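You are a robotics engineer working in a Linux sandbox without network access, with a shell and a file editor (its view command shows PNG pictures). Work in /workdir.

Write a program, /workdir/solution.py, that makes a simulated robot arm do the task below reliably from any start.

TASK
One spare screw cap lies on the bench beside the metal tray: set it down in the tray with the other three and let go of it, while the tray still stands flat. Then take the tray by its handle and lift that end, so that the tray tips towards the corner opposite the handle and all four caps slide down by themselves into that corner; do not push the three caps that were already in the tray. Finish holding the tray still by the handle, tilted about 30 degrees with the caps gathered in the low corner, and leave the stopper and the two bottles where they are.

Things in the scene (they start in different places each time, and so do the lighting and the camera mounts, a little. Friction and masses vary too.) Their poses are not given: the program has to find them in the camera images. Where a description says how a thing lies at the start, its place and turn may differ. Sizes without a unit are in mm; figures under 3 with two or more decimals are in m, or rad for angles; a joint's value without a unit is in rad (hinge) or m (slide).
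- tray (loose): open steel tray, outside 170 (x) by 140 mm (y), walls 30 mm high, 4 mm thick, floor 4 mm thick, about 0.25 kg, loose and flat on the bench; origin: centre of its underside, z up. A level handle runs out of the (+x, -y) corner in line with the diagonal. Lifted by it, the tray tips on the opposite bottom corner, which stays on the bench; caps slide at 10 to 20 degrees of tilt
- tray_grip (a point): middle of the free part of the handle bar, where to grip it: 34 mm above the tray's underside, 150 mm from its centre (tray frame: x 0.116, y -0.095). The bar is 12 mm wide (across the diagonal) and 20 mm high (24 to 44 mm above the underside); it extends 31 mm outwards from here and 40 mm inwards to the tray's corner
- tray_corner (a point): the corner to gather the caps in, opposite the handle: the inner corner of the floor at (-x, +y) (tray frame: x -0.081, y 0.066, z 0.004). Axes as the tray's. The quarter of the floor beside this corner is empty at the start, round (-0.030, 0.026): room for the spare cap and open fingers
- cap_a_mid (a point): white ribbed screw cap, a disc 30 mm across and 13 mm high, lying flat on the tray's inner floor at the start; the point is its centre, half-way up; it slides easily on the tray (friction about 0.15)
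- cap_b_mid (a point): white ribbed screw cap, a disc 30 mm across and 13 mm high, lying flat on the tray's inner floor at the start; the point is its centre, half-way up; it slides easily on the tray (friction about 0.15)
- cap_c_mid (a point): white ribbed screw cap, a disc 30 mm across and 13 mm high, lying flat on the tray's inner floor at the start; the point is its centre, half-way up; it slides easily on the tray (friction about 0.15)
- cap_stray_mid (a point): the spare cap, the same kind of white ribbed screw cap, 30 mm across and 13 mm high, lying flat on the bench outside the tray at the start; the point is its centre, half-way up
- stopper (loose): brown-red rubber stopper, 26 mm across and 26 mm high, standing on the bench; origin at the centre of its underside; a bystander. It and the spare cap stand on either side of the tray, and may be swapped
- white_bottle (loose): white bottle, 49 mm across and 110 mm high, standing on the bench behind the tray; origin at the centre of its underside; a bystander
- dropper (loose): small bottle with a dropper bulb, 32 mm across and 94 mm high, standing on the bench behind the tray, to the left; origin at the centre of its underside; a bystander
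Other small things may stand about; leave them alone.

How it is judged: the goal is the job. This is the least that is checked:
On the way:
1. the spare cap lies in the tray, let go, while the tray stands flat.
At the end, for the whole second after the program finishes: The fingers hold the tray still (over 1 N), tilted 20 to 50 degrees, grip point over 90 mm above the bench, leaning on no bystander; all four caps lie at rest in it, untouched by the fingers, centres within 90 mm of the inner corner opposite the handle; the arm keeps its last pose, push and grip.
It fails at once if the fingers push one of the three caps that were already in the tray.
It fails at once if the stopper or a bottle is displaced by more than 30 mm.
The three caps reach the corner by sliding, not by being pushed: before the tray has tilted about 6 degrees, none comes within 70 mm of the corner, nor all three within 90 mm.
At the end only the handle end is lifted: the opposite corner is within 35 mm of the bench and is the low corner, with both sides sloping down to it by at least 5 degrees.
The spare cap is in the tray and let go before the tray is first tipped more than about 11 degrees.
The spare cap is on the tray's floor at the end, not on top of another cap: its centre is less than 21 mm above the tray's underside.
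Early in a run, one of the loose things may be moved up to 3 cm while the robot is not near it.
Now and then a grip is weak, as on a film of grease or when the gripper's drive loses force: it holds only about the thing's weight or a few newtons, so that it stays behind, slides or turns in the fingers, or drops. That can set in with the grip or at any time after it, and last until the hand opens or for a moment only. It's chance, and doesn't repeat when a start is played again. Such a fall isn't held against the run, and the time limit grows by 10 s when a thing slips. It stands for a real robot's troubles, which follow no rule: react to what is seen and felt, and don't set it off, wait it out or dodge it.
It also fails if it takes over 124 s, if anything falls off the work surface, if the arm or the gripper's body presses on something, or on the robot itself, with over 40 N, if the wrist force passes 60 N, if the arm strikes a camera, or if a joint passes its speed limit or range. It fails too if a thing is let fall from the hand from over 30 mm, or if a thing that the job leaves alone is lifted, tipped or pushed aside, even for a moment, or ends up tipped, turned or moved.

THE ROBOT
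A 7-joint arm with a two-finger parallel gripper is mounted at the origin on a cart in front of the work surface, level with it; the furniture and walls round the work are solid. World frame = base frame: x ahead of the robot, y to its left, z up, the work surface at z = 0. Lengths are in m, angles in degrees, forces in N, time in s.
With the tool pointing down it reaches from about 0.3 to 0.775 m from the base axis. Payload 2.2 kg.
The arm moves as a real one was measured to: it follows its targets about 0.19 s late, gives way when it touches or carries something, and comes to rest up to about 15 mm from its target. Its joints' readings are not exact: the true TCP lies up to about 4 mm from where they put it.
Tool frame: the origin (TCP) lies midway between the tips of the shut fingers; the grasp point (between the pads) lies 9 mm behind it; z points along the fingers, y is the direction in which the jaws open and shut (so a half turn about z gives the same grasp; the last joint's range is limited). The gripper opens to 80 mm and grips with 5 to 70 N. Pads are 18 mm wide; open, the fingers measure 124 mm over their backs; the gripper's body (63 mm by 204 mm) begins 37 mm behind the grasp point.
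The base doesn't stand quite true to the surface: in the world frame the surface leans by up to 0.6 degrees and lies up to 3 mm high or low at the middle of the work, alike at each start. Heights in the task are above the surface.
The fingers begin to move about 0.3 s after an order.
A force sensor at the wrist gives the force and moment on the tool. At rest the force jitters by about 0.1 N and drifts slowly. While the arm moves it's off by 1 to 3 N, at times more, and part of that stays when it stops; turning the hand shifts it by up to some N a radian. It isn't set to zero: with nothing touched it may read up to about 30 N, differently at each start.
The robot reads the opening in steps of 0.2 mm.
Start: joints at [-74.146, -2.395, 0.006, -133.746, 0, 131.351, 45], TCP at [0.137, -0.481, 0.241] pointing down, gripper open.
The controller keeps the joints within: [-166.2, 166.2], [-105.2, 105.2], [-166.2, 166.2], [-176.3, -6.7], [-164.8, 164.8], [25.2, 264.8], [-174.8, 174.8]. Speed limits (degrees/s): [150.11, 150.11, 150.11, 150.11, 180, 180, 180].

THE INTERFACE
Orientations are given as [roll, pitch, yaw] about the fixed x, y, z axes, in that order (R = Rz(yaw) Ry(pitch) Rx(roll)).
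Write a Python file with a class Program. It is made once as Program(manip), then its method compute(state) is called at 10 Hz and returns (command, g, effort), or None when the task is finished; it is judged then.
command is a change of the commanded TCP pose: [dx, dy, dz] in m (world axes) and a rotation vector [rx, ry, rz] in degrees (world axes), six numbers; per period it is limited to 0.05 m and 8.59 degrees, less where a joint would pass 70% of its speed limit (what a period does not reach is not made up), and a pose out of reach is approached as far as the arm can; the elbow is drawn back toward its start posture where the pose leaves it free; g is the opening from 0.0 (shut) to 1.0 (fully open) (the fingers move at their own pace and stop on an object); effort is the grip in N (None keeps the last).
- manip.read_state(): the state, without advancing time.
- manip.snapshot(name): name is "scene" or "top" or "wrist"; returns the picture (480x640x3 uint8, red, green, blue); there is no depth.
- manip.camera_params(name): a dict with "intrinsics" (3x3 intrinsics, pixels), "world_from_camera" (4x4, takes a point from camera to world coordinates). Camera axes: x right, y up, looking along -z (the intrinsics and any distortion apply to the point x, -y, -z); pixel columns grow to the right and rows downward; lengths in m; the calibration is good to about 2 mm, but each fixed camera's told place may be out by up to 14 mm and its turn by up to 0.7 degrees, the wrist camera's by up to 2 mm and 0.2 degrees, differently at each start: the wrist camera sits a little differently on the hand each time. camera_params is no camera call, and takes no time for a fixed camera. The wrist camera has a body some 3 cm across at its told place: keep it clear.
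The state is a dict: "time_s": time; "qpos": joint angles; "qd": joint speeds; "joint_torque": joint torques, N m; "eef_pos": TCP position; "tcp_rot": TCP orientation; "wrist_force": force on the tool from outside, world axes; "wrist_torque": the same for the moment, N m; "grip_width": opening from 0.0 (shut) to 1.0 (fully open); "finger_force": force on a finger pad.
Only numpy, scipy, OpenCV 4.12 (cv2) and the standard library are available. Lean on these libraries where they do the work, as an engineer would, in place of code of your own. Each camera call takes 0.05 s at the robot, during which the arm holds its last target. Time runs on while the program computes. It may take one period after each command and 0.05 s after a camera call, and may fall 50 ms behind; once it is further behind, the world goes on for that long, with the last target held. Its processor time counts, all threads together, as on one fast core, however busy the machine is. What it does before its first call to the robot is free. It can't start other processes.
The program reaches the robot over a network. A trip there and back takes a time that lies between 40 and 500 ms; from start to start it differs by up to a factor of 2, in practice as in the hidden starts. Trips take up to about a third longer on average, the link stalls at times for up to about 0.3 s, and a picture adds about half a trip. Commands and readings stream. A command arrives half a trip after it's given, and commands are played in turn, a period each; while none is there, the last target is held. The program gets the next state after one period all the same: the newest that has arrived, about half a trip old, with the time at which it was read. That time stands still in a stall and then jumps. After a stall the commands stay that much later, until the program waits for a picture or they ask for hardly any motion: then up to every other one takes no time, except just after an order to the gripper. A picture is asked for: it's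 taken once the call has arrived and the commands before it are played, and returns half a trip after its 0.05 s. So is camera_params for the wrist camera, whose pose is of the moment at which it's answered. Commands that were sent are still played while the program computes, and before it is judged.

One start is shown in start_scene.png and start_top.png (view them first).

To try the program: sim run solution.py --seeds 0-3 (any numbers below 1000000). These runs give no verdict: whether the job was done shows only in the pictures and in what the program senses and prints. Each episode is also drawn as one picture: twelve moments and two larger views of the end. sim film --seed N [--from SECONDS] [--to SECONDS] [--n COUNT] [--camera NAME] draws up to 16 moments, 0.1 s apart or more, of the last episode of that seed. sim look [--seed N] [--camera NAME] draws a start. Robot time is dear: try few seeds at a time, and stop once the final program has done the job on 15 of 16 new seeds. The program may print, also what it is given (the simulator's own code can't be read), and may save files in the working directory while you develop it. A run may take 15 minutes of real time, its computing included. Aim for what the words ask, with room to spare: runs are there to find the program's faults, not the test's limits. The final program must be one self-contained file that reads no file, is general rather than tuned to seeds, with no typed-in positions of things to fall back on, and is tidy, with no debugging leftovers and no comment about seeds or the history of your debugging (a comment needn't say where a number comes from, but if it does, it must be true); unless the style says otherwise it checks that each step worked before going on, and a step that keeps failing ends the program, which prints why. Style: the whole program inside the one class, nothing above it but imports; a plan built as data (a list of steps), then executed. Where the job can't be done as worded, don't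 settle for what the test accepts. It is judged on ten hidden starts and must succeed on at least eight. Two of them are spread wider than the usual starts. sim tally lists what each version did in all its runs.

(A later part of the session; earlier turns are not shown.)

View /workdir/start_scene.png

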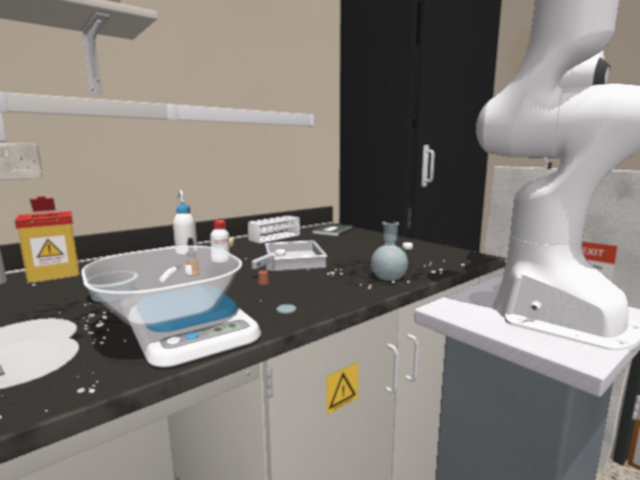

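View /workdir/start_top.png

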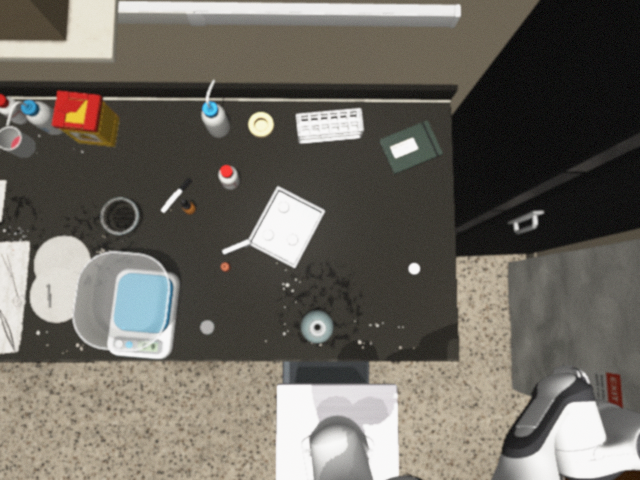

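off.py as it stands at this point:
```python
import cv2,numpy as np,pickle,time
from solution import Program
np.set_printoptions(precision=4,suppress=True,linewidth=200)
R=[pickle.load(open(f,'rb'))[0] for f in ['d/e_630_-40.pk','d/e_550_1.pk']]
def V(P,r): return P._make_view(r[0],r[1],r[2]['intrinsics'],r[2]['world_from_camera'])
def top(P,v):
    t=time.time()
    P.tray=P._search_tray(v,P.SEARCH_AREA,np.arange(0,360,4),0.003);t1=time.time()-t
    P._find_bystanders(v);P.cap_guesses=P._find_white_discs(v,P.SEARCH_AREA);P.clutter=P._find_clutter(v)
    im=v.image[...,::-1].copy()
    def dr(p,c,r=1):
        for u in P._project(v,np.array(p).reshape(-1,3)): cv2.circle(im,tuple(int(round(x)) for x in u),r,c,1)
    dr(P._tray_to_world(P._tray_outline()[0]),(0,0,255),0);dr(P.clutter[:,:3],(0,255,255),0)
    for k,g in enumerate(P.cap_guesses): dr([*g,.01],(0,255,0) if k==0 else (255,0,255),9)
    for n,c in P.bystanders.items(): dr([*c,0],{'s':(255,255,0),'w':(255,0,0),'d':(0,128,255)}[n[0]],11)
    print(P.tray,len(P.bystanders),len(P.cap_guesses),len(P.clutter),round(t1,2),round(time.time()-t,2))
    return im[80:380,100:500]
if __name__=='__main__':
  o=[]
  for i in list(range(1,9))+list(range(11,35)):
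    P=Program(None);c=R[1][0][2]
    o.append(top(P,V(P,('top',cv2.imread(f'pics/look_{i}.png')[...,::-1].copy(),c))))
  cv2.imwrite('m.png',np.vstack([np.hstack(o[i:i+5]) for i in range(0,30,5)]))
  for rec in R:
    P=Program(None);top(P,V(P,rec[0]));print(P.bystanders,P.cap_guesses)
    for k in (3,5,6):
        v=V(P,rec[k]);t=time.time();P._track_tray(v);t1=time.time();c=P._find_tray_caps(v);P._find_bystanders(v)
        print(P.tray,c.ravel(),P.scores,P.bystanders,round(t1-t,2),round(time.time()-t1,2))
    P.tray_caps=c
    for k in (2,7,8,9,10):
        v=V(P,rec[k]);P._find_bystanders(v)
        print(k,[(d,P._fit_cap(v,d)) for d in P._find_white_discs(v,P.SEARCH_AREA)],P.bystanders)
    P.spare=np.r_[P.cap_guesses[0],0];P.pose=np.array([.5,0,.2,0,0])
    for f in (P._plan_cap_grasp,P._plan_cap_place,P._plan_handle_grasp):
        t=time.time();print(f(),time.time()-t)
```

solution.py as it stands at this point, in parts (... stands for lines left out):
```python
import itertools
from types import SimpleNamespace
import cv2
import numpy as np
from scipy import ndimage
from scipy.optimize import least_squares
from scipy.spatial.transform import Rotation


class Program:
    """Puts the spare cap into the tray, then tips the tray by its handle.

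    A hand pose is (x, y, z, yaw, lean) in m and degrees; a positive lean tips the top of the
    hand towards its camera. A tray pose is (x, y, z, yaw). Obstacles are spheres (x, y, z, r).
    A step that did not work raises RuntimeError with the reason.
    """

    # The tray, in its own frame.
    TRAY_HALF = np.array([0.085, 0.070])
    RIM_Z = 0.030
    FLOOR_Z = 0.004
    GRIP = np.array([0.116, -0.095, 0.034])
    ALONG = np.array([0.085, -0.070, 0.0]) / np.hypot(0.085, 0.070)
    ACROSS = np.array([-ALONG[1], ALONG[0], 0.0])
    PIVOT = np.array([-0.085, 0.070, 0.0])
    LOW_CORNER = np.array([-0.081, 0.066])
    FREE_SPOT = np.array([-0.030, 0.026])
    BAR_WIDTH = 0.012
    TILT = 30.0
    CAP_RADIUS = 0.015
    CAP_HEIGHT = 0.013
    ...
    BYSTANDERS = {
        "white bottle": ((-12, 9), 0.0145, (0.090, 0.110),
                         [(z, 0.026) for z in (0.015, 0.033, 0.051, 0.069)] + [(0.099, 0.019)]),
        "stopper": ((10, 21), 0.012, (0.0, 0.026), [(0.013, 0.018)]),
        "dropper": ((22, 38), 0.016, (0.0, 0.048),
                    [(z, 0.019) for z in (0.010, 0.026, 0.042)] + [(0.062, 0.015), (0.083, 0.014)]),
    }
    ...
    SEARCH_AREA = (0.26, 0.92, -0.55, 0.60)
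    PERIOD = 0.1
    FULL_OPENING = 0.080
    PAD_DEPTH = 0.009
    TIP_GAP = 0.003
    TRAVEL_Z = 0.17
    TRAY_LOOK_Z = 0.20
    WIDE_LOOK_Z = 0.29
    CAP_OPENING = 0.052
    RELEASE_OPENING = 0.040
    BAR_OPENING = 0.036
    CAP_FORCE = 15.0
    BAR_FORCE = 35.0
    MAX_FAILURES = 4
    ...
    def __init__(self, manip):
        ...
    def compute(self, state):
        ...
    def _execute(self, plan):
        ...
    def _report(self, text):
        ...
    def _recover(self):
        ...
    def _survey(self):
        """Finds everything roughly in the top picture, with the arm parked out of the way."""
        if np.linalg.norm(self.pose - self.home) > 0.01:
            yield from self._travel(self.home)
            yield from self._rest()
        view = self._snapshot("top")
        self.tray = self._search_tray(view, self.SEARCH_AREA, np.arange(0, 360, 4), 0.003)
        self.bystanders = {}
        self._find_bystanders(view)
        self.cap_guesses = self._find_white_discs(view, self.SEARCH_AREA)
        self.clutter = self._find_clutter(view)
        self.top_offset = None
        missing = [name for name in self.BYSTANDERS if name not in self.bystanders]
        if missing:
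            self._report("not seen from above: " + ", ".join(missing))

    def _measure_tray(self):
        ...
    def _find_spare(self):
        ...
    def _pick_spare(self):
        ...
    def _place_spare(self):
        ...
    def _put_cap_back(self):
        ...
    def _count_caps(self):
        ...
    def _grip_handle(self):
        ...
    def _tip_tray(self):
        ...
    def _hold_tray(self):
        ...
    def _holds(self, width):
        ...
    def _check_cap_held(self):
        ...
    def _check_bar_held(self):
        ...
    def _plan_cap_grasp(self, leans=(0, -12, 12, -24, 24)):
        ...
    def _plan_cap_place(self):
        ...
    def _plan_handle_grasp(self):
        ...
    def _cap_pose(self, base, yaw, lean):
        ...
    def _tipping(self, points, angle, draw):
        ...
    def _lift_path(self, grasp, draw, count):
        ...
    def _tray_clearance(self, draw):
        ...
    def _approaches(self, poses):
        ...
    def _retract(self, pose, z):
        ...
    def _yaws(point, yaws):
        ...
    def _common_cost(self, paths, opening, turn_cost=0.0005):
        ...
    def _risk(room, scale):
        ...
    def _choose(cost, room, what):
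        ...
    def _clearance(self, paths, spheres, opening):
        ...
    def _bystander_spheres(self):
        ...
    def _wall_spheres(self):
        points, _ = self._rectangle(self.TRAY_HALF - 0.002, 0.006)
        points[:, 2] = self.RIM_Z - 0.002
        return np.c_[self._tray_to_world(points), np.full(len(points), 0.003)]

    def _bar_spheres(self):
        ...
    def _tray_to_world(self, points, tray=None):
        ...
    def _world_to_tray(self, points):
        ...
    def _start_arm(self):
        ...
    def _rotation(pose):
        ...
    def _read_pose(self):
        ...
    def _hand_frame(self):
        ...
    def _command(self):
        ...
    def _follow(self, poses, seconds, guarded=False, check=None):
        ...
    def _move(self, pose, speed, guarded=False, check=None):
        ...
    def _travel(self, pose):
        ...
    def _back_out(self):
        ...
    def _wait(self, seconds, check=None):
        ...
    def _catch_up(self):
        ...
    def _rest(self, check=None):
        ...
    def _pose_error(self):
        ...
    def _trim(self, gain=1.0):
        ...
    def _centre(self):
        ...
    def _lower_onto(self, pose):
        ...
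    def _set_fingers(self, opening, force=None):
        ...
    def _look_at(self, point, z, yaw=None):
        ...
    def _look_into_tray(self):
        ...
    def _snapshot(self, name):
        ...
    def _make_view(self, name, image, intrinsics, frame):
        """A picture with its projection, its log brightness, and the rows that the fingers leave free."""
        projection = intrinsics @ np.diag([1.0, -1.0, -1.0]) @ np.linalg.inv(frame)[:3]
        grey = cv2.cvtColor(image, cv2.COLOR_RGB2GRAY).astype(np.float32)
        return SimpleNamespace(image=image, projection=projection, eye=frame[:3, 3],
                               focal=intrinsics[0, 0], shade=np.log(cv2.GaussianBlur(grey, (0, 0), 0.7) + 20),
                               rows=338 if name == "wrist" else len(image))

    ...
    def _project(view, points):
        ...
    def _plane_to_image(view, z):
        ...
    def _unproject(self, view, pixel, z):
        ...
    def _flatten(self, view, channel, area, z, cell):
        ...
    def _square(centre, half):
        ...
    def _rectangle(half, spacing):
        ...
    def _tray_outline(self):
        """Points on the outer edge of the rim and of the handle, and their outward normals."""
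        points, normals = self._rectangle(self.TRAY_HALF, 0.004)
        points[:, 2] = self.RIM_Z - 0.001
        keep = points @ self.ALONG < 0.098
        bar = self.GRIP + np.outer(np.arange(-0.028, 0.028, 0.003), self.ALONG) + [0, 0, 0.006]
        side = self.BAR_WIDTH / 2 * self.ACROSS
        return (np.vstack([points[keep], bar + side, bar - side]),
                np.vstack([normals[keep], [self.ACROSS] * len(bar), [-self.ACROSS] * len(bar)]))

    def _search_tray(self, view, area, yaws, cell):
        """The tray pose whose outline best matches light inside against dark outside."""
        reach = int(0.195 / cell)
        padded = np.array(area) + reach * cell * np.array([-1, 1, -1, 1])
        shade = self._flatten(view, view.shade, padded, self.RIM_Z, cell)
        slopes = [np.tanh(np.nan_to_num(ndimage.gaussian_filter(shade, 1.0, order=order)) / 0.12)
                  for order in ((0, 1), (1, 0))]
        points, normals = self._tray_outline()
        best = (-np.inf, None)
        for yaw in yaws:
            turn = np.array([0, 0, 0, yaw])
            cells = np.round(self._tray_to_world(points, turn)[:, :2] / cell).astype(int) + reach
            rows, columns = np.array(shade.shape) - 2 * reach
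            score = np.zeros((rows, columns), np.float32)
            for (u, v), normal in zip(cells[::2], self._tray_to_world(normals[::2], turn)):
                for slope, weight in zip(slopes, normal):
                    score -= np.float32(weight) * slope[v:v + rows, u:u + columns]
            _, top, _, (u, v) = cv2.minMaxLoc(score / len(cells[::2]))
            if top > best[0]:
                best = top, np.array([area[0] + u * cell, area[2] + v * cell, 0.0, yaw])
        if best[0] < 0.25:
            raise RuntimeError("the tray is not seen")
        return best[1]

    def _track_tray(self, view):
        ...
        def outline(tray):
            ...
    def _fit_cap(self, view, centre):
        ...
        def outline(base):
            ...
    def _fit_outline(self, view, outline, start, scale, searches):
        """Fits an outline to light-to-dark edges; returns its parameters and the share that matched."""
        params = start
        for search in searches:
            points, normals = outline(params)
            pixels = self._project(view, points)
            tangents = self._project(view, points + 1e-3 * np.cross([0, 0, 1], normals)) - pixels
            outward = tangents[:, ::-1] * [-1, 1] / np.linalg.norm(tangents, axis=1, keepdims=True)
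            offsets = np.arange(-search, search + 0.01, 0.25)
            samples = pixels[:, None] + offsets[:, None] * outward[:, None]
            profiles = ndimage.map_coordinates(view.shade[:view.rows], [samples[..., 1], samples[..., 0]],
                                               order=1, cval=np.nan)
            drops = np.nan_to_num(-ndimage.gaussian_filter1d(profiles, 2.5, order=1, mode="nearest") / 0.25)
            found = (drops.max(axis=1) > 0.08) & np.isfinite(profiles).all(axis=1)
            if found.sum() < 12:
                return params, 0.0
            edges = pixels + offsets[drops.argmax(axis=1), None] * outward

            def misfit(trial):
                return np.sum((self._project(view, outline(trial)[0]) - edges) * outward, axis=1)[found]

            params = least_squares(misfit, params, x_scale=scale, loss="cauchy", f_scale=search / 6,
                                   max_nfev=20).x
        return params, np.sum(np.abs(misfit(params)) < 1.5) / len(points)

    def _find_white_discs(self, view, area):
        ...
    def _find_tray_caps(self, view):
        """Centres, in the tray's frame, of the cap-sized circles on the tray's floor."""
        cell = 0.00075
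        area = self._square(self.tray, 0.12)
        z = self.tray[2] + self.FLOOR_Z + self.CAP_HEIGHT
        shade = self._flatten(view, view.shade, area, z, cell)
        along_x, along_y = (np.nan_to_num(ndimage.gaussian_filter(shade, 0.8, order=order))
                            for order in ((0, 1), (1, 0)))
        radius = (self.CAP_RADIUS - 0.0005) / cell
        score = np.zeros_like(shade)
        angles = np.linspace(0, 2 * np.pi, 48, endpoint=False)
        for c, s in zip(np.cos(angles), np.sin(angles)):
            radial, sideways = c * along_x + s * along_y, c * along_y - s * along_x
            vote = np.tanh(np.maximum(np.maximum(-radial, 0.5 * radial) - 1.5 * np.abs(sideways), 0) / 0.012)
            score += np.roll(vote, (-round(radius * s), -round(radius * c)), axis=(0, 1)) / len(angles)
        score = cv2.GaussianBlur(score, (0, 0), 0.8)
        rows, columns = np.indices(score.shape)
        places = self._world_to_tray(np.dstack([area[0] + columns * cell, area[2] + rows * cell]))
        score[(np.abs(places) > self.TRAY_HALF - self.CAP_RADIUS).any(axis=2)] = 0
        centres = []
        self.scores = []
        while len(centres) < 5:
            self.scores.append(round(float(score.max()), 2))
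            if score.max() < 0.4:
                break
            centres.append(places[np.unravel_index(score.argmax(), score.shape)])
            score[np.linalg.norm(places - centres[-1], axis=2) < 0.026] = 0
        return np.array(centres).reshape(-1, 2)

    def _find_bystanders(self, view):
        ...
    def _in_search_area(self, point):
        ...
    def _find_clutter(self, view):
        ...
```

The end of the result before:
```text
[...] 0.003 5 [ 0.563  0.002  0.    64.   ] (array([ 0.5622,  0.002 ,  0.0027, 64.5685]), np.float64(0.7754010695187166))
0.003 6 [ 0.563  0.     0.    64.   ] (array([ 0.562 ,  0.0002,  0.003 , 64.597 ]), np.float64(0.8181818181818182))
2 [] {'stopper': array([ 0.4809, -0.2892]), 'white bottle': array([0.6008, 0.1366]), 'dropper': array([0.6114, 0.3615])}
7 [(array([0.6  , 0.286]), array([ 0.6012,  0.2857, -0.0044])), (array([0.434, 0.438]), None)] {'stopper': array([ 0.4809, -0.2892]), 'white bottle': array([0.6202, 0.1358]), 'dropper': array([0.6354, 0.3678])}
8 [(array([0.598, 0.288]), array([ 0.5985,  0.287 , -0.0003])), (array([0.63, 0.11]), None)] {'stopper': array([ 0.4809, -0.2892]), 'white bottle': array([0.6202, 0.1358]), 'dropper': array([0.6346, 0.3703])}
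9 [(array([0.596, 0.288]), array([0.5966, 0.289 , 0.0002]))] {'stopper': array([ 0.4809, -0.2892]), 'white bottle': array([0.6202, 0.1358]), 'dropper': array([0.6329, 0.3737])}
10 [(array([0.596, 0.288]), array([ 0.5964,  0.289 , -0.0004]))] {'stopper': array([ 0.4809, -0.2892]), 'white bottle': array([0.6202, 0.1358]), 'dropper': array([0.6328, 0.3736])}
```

```bash
cd /workdir; python3 - <<'E'
s=open('solution.py').read()
def rep(a,b,n=1):
    global s
    assert s.count(a)>=1,a
    s=s.replace(a,b)
rep("    RIM_Z = 0.030\n","    RIM_OVERHANG = 0.003\n    RIM_Z = 0.030\n")
rep("self._rectangle(self.TRAY_HALF, 0.004)\n        points[:, 2] = self.RIM_Z - 0.001","self._rectangle(self.TRAY_HALF + self.RIM_OVERHANG, 0.004)\n        points[:, 2] = self.RIM_Z")
rep('''self._rectangle(self.TRAY_HALF - 0.002, 0.006)
        points[:, 2] = self.RIM_Z - 0.002
        return np.c_[self._tray_to_world(points), np.full(len(points), 0.003)]''','''self._rectangle(self.TRAY_HALF - 0.001, 0.006)
        points[:, 2] = self.RIM_Z - 0.002
        return np.c_[self._tray_to_world(points), np.full(len(points), 0.004)]''')
rep('''        """A picture with its projection, its log brightness, and the rows that the fingers leave free."""''','''        """A picture with its projection and the rows that the fingers leave free.

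        Its shade is the log brightness. Its silhouette is the shade cut off a little above
        the bench's, which leaves the outlines of light things and drops the edges inside them.
        """''')
rep('''        return SimpleNamespace(image=image, projection=projection, eye=frame[:3, 3],
                               focal=intrinsics[0, 0], shade=np.log(cv2.GaussianBlur(grey, (0, 0), 0.7) + 20),
''','''        shade = np.log(cv2.GaussianBlur(grey, (0, 0), 0.7) + 20)
        silhouette = np.minimum(shade, np.float32(np.percentile(shade[::4, ::4], 40) + 0.55))
        return SimpleNamespace(image=image, projection=projection, eye=frame[:3, 3],
                               focal=intrinsics[0, 0], shade=shade, silhouette=silhouette,
''')
rep("shade = self._flatten(view, view.shade, padded,","shade = self._flatten(view, view.silhouette, padded,")
rep('''        for search in searches:
            points,''','''        for search, channel in zip(searches, (view.silhouette, view.silhouette, view.shade)):
            points,''')
rep("map_coordinates(view.shade[:view.rows]","map_coordinates(channel[:view.rows]")
rep("np.arange(0, 360, 4), 0.003)","np.arange(0, 360, 4), 0.004)")
open('solution.py','w').write(s)
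E
sed -i 's/np.arange(0,360,4),0.003/np.arange(0,360,4),0.004/' off.py; python3 off.py
cat > mkdbg.py <<'E'
import sys
s=open('solution.py').read().replace('class Program:','class Base:')
s+='''
import pickle
class Program(Base):
    PROBE=%s
    def __init__(s,m):
        super().__init__(m); s.rec=[]; s.log=[]; np.set_printoptions(precision=4,suppress=True,linewidth=200)
    def compute(s,st):
        r=super().compute(st)
        s.log.append((dict(s.state),s.pose.copy(),s.correction.copy()))
        if r is None:
            f='d/r_%%d_%%d.pk'%%(s.first[0]*1e3,s.first[1]*1e3); print(f); pickle.dump((s.rec,s.log),open(f,'wb'))
        return r
    def _make_view(s,*a):
        s.rec.append((a,s.state['time_s'],None if s.tray is None else s.tray.copy(),s.pose.copy())); return super()._make_view(*a)
    def _search_tray(s,*a):
        r=super()._search_tray(*a)
        if not hasattr(s,'first'): s.first=r; print('   top',r)
        return r
    def _fit_outline(s,*a):
        r=super()._fit_outline(*a); print('   fit',r[0],round(r[1],2)); return r
    def _find_tray_caps(s,v):
        r=super()._find_tray_caps(v); print('   caps',(r*1e3).round().tolist(),getattr(s,'scores',''),{k[0]:v for k,v in s.bystanders.items()}); return r
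    def _choose(s,cost,room,what):
        i=super()._choose(cost,room,what); print('   choose',what,'cost %%.2f room %%.3f'%%(cost[i],room[i])); return i
    def _set_fingers(s,o,f=None):
        f0=s.state['wrist_force']
        yield from super()._set_fingers(o,f); print('   fingers',round(s.state['time_s'],1),s.pose,'err',s._pose_error()*[1e3,1e3,1e3,1,1,1],'w %%.1f F %%.1f'%%(s.state['grip_width']*80,s.state['finger_force']),s.state['wrist_force']-f0)
    def _lower_onto(s,pose):
        yield from super()._lower_onto(pose)
        if s.PROBE:
            f0=s.state['wrist_force'][2]; out=[]
            for k in range(90):
                s.pose=s.pose-[0,0,.0003,0,0]; yield s._command()
                out.append((round((s.state['eef_pos'][2]-pose[2])*1e3,1),round(s.state['wrist_force'][2]-f0,1)))
                if out[-1][1]>5: break
            print('   probe',[(float(a),float(b)) for a,b in out[::3]])
            yield from s._move(pose+[0,0,.005,0,0],.03); yield from s._rest()
            yield from super()._lower_onto(pose)
'''%(len(sys.argv)>1)
open('dbg.py','w').write(s)
E
python3 mkdbg.py probe
```

```text
[  0.524  -0.058   0.    292.   ] 3 5 413 0.7 0.89
[0.404 0.198 0.    4.   ] 3 4 384 1.09 1.36
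[  0.552   0.082   0.    268.   ] 3 6 391 0.83 0.98
[  0.588  -0.01    0.    244.   ] 3 4 436 1.02 1.26
[  0.592  -0.03    0.    288.   ] 3 3 331 1.19 1.42
[  0.616   0.01    0.    324.   ] 3 8 386 1.1 1.3
[  0.496   0.07    0.    152.   ] 3 4 357 1.04 1.25
[ 0.528  0.126  0.    76.   ] 3 6 408 1.06 1.26
[  0.612  -0.038   0.    168.   ] 3 6 401 0.97 1.16
[  0.476  -0.01    0.    164.   ] 3 8 432 0.72 0.89
[  0.516   0.086   0.    296.   ] 3 6 384 1.16 1.37
[  0.532  -0.118   0.    160.   ] 3 6 300 1.16 1.37
[  0.512   0.102   0.    320.   ] 3 6 395 1.15 1.37
[  0.52   -0.074   0.    160.   ] 3 4 431 1.14 1.28
[  0.46  -0.11   0.   124.  ] 3 7 349 0.92 1.08
[  0.488  -0.102   0.    120.   ] 3 4 376 0.64 0.78
[  0.604  -0.102   0.    168.   ] 3 6 387 0.66 0.85
[  0.532   0.074   0.    308.   ] 3 4 415 0.68 0.82
[0.504 0.066 0.    8.   ] 3 5 480 0.65 0.8
[  0.576   0.018   0.    160.   ] 3 7 387 0.69 0.84
[  0.56  -0.05   0.   328.  ] 3 12 393 0.8 0.95
[  0.552  -0.122   0.    100.   ] 3 7 334 0.7 0.87
[  0.508   0.042   0.    180.   ] 3 7 359 0.69 0.83
[ 0.524  0.026  0.    40.   ] 3 7 364 0.8 0.99
[  0.48   -0.034   0.    284.   ] 3 5 357 0.73 0.91
[ 0.548  0.002  0.    64.   ] 3 6 359 0.95 1.17
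[  0.452  -0.094   0.    100.   ] 3 5 352 0.88 1.06
[ 0.548  0.022  0.    28.   ] 3 7 386 0.77 0.92
[  0.584   0.138   0.    148.   ] 3 8 382 0.64 0.78
[ 0.496  0.038  0.    20.   ] 3 5 383 0.63 0.77
[ 0.504 -0.038  0.    80.   ] 3 9 462 0.63 0.77
[  0.56   -0.022   0.    132.   ] 3 9 397 0.62 0.76
[  0.636  -0.046   0.    164.   ] 3 5 445 0.71 0.88
{'stopper': array([0.4226, 0.2865]), 'dropper': array([0.597 , 0.3205]), 'white bottle': array([0.7116, 0.1616])} [array([ 0.326, -0.272]), array([0.302, 0.342]), array([ 0.806, -0.22 ]), array([ 0.786, -0.18 ]), array([ 0.466, -0.348])]
[  0.6348  -0.0463   0.002  165.2023] [ 0.0566 -0.0409  0.007   0.0088 -0.042  -0.0437] [0.66, 0.57, 0.42, 0.39] {'stopper': array([0.4226, 0.2865]), 'dropper': array([0.597 , 0.3205]), 'white bottle': array([0.7056, 0.1609])} 0.12 0.17
[  0.6342  -0.0406   0.002  165.613 ] [ 0.0561 -0.0406  0.0063  0.0086 -0.0421 -0.041 ] [0.89, 0.71, 0.63, 0.38] {'stopper': array([0.4226, 0.2865]), 'dropper': array([0.597 , 0.3205]), 'white bottle': array([0.7056, 0.1609])} 0.08 0.15
[  0.635   -0.0414   0.0023 165.6327] [-0.0396 -0.0419  0.0563 -0.0413  0.0078  0.009  -0.063   0.0466] [0.78, 0.77, 0.76, 0.42, 0.38] {'stopper': array([0.4226, 0.2865]), 'dropper': array([0.597 , 0.3205]), 'white bottle': array([0.7056, 0.1609])} 0.1 0.15
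2 [(array([ 0.342, -0.27 ]), array([ 0.3372, -0.2695, -0.0134]))] {'stopper': array([0.4226, 0.2865]), 'dropper': array([0.597 , 0.3205]), 'white bottle': array([0.7056, 0.1609])}
7 [(array([0.434, 0.436]), None)] {'stopper': array([0.4261, 0.2845]), 'dropper': array([0.6012, 0.324 ]), 'white bottle': array([0.7056, 0.1609])}
8 [(array([ 0.342, -0.266]), array([ 0.3412, -0.2653, -0.0086]))] {'stopper': array([0.4261, 0.2845]), 'dropper': array([0.6012, 0.324 ]), 'white bottle': array([0.7056, 0.1609])}
9 [(array([ 0.344, -0.262]), array([ 0.3428, -0.262 , -0.007 ]))] {'stopper': array([0.4261, 0.2845]), 'dropper': array([0.6012, 0.324 ]), 'white bottle': array([0.7056, 0.1609])}
10 [(array([ 0.344, -0.262]), array([ 0.3426, -0.2624, -0.0069]))] {'stopper': array([0.4261, 0.2845]), 'dropper': array([0.6012, 0.324 ]), 'white bottle': array([0.7056, 0.1609])}
[ 0.326 -0.272  0.003  0.     0.   ] 0.022693157196044922
[  0.6576  -0.0741   0.0093 108.       0.    ] 0.3086576461791992
(array([  0.5462,   0.0794,   0.0273, -53.8398,   0.    ]), 0.0) 0.3064699172973633
[ 0.548  0.002  0.    64.   ] 3 5 355 0.7 0.83
{'stopper': array([ 0.4726, -0.2855]), 'white bottle': array([0.6008, 0.1366]), 'dropper': array([0.6114, 0.3615])} [array([0.566, 0.296]), array([0.29 , 0.338]), array([ 0.6 , -0.55]), array([ 0.792, -0.208]), array([ 0.774, -0.17 ])]
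[ 0.563  -0.0021  0.0018 64.255 ] [ 0.04   -0.0432  0.052   0.0268 -0.0155 -0.0058] [0.94, 0.9, 0.87, 0.37] {'stopper': array([ 0.4888, -0.2948]), 'white bottle': array([0.612 , 0.1369]), 'dropper': array([0.6114, 0.3615])} 0.08 0.15
[ 0.5622  0.002   0.0017 64.5661] [ 0.0515  0.0262  0.0401 -0.0441 -0.0152 -0.0064] [0.93, 0.9, 0.86, 0.38] {'stopper': array([ 0.4888, -0.2948]), 'white bottle': array([0.612 , 0.1369]), 'dropper': array([0.6114, 0.3615])} 0.08 0.16
[ 0.562   0.0002  0.0021 64.5121] [ 0.0408 -0.042  -0.0152 -0.0047  0.0515  0.0279] [0.95, 0.91, 0.85, 0.39] {'stopper': array([ 0.4888, -0.2948]), 'white bottle': array([0.612 , 0.1369]), 'dropper': array([0.6114, 0.3615])} 0.08 0.15
2 [] {'stopper': array([ 0.4809, -0.2892]), 'white bottle': array([0.612 , 0.1369]), 'dropper': array([0.6114, 0.3615])}
7 [(array([0.6  , 0.286]), array([ 0.6011,  0.2857, -0.0043])), (array([0.434, 0.438]), None)] {'stopper': array([ 0.4809, -0.2892]), 'white bottle': array([0.6202, 0.1358]), 'dropper': array([0.6354, 0.3678])}
8 [(array([0.598, 0.288]), array([ 0.5985,  0.287 , -0.0004])), (array([0.63, 0.11]), None)] {'stopper': array([ 0.4809, -0.2892]), 'white bottle': array([0.6202, 0.1358]), 'dropper': array([0.6346, 0.3703])}
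9 [(array([0.596, 0.288]), array([0.5966, 0.289 , 0.0001]))] {'stopper': array([ 0.4809, -0.2892]), 'white bottle': array([0.6202, 0.1358]), 'dropper': array([0.6329, 0.3737])}
10 [(array([0.596, 0.288]), array([ 0.5964,  0.289 , -0.0004]))] {'stopper': array([ 0.4809, -0.2892]), 'white bottle': array([0.6202, 0.1358]), 'dropper': array([0.6328, 0.3736])}
[  0.568    0.296    0.0067  -0.     -24.    ] 0.04941916465759277
[  0.5187  -0.0069   0.0091 -24.       0.    ] 0.11603021621704102
(array([ 0.7107,  0.0701,  0.0272, 25.0396, 10.    ]), 0.03) 0.17861199378967285
```

```bash
cd /workdir; sed -i 's/if score.max() < 0.4:/if score.max() < 0.5:/' solution.py; python3 mkdbg.py probe; sim run dbg.py --seeds 8; sim run dbg.py --seeds 25
```

```text
seed 8: ran (90.08 s, 0.82 s of it while the program computed)
  peaks (forces smoothed over 0.04 s; joint_speed as a share of its limit): {'wrist_N': 13.56, 'joint_speed': 0.4}
  printed:
       top [  0.636  -0.046   0.    164.   ]
    [  1.1 s] survey the bench: done
       fit [  0.6357  -0.0413   0.002  165.8114] 0.8
       caps [[56.0, -39.0], [6.0, 11.0], [-40.0, -41.0]] [0.87, 0.75, 0.64, 0.42] {'s': array([0.4224, 0.2862]), 'd': array([0.5969, 0.3205]), 'w': array([0.7117, 0.1616])}
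    [  6.7 s] measure the tray: done
       fit [ 0.3401 -0.2683 -0.0117] 1.0
    [ 10.6 s] find the spare cap: done
       choose the cap cost 0.00 room 0.159
       fit [ 0.3443 -0.2592 -0.0067] 1.0
    [ 14.5 s] pick up the spare cap: failed, the cap is no longer where it was
       fit [ 0.3402 -0.2672 -0.0123] 1.0
    [ 18.4 s] find the spare cap: done
       choose the cap cost 0.00 room 0.158
       fit [ 0.3443 -0.2594 -0.0066] 1.0
       probe [(2.3, 0.6), (2.3, 0.3), (2.3, 0.4), (2.3, 0.4), (2.3, 0.3), (2.3, 0.4), (2.3, 0.6), (2.3, 1.4), (2.3, 2.5), (2.3, 3.3), (2.3, 4.2)]
       fingers 37.5 [  0.3443  -0.2594  -0.0036 -70.       0.    ] err [-1.1444  0.2346 -2.1816  0.212   0.3793  0.0337] w 29.4 F 15.2 [ 1.4706 -3.2425 -0.5809]
    [ 40.2 s] pick up the spare cap: done
       choose the free spot in the tray cost 1.55 room 0.009
       fit [  0.6352  -0.0423   0.0014 165.7462] 0.7
       choose the free spot in the tray cost 1.46 room 0.009
       probe [(1.5, 0.4), (1.4, 0.1), (1.4, 0.1), (1.0, 0.3), (0.1, 0.2), (-0.8, 0.3), (-1.7, 0.0), (-2.6, -0.0), (-2.7, 0.8), (-2.7, 1.4), (-2.8, 1.9), (-2.8, 2.3), (-2.8, 2.7), (-2.8, 3.6), (-2.9, 3.9), (-2.9, 4.6), (-2.9, 5.0)]
       fingers 60.8 [  0.6639  -0.0713   0.0084 120.       0.    ] err [-3.3577  0.1924  0.246  -0.1489  0.295   0.0033] w 40.0 F 0.0 [0.086  0.1579 0.0075]
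    [ 62.4 s] set the cap in the tray: done
       fit [  0.6358  -0.0425   0.002  165.8226] 0.79
       caps [[-37.0, 22.0], [-39.0, -42.0], [7.0, 10.0], [57.0, -41.0]] [0.8, 0.77, 0.7, 0.66, 0.39] {'s': array([0.4224, 0.2862]), 'd': array([0.5969, 0.3205]), 'w': array([0.7117, 0.1616])}
    [ 64.9 s] count the caps: done
       choose the handle cost 0.01 room 0.055
       fit [  0.6381  -0.0397   0.0039 165.7558] 0.64
       choose the handle cost 0.01 room 0.052
       fingers 78.9 [  0.5491   0.081    0.0289 -53.7167   0.    ] err [-0.5684 -0.5325 -0.4035 -0.0426  0.0583  0.0167] w 11.7 F 35.0 [-0.4026 -0.0972 -0.1621]
    [ 78.9 s] grip the handle: done
    [ 84.8 s] tip the tray: done
    [ 88.5 s] hold the tray still: done
    d/r_636_-46.pk
seed 8 drawn, picture: /workdir/pics/film_4_8.png
1 run
seed 25: ran (88.27 s, 0.75 s of it while the program computed)
  peaks (forces smoothed over 0.04 s; joint_speed as a share of its limit): {'wrist_N': 10.42, 'joint_speed': 0.48}
  printed:
       top [ 0.548  0.002  0.    64.   ]
    [  1.0 s] survey the bench: done
       fit [ 0.5651  0.0019  0.0019 64.6791] 0.94
       caps [[39.0, -44.0], [51.0, 26.0], [-17.0, -5.0]] [0.92, 0.91, 0.81, 0.34] {'s': array([ 0.4726, -0.2854]), 'w': array([0.6008, 0.1366]), 'd': array([0.6114, 0.3615])}
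    [  6.3 s] measure the tray: done
       fit [0.6045 0.2833 0.002 ] 1.0
    [  9.8 s] find the spare cap: done
       choose the cap cost 0.28 room 0.029
       fit [ 0.6002  0.2897 -0.0008] 0.71
       probe [(2.1, -0.1), (2.1, 0.1), (2.1, 0.6), (2.1, 0.9), (2.1, 1.2), (2.0, 1.6), (2.0, 2.3), (2.0, 2.6), (2.0, 3.2), (2.0, 3.7), (1.9, 4.3), (1.9, 4.8)]
       fingers 34.9 [  0.6002   0.2897   0.0022 220.       0.    ] err [-4.4147  4.7341 -1.6813  0.2146  0.4226  0.1761] w 29.4 F 17.3 [ 3.4912 -1.8605  0.4561]
    [ 37.5 s] pick up the spare cap: done
       choose the free spot in the tray cost 0.65 room 0.012
       fit [ 0.563   0.0019  0.0013 64.6169] 0.52
       choose the free spot in the tray cost 0.61 room 0.012
       probe [(0.6, -0.1), (0.6, 0.2), (0.5, -0.0), (-0.2, 0.5), (-1.2, 0.6), (-2.1, 0.6), (-3.0, 0.7), (-3.1, 1.1), (-3.1, 1.7), (-3.1, 2.4), (-3.1, 3.2), (-3.1, 3.7), (-3.2, 4.4), (-3.2, 5.0)]
       fingers 58.1 [  0.5197  -0.0053   0.0083 156.       0.    ] err [-2.3753 -0.7642  1.6946 -0.6097  0.501  -0.1463] w 40.0 F 0.0 [-0.0623  0.1139  0.1989]
    [ 59.7 s] set the cap in the tray: done
       fit [ 0.5639 -0.0019  0.0019 64.7837] 0.99
       caps [[39.0, -43.0], [51.0, 28.0], [-16.0, -5.0], [-27.0, 36.0]] [0.95, 0.84, 0.83, 0.82, 0.35] {'s': array([ 0.4726, -0.2854]), 'w': array([0.6008, 0.1366]), 'd': array([0.6396, 0.365 ])}
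    [ 62.1 s] count the caps: done
       choose the handle cost 2.32 room 0.009
       fit [ 0.5633 -0.0014  0.0019 64.4893] 0.7
       choose the handle cost 3.76 room 0.014
       fingers 77.4 [ 0.7121  0.0685  0.0271 25.0168 10.    ] err [ 0.8262  0.1592 -0.4539  0.0442  0.1828 -0.0511] w 11.7 F 35.0 [-0.058   0.1214 -0.2116]
    [ 77.4 s] grip the handle: done
    [ 83.2 s] tip the tray: done
    [ 86.7 s] hold the tray still: done
    d/r_548_2.pk
seed 25 drawn, picture: /workdir/pics/film_5_25.png
1 run
```

View /workdir/pics/film_5_25.png

```bash
cd /workdir; cat > show.py <<'E'
import cv2,numpy as np,pickle,sys
c=[]
for f in sys.argv[2:]:
    rec,log=pickle.load(open(f,'rb'))
    for r in eval('rec['+sys.argv[1]+']'):
        im=r[0][1][...,::-1].copy(); cv2.putText(im,'%.1f'%r[1],(5,20),0,.7,(0,255,0),2); c.append(im)
while len(c)%3:c.append(c[0]*0)
cv2.imwrite('m.png',np.vstack([np.hstack(c[i:i+3]) for i in range(0,len(c),3)]))
E
python3 show.py -3: d/r_636_-46.pk d/r_548_2.pk; cp m.png m0.png; python3 show.py 1:-4 d/r_548_2.pk
```

View /workdir/m0.png

View /workdir/m.png

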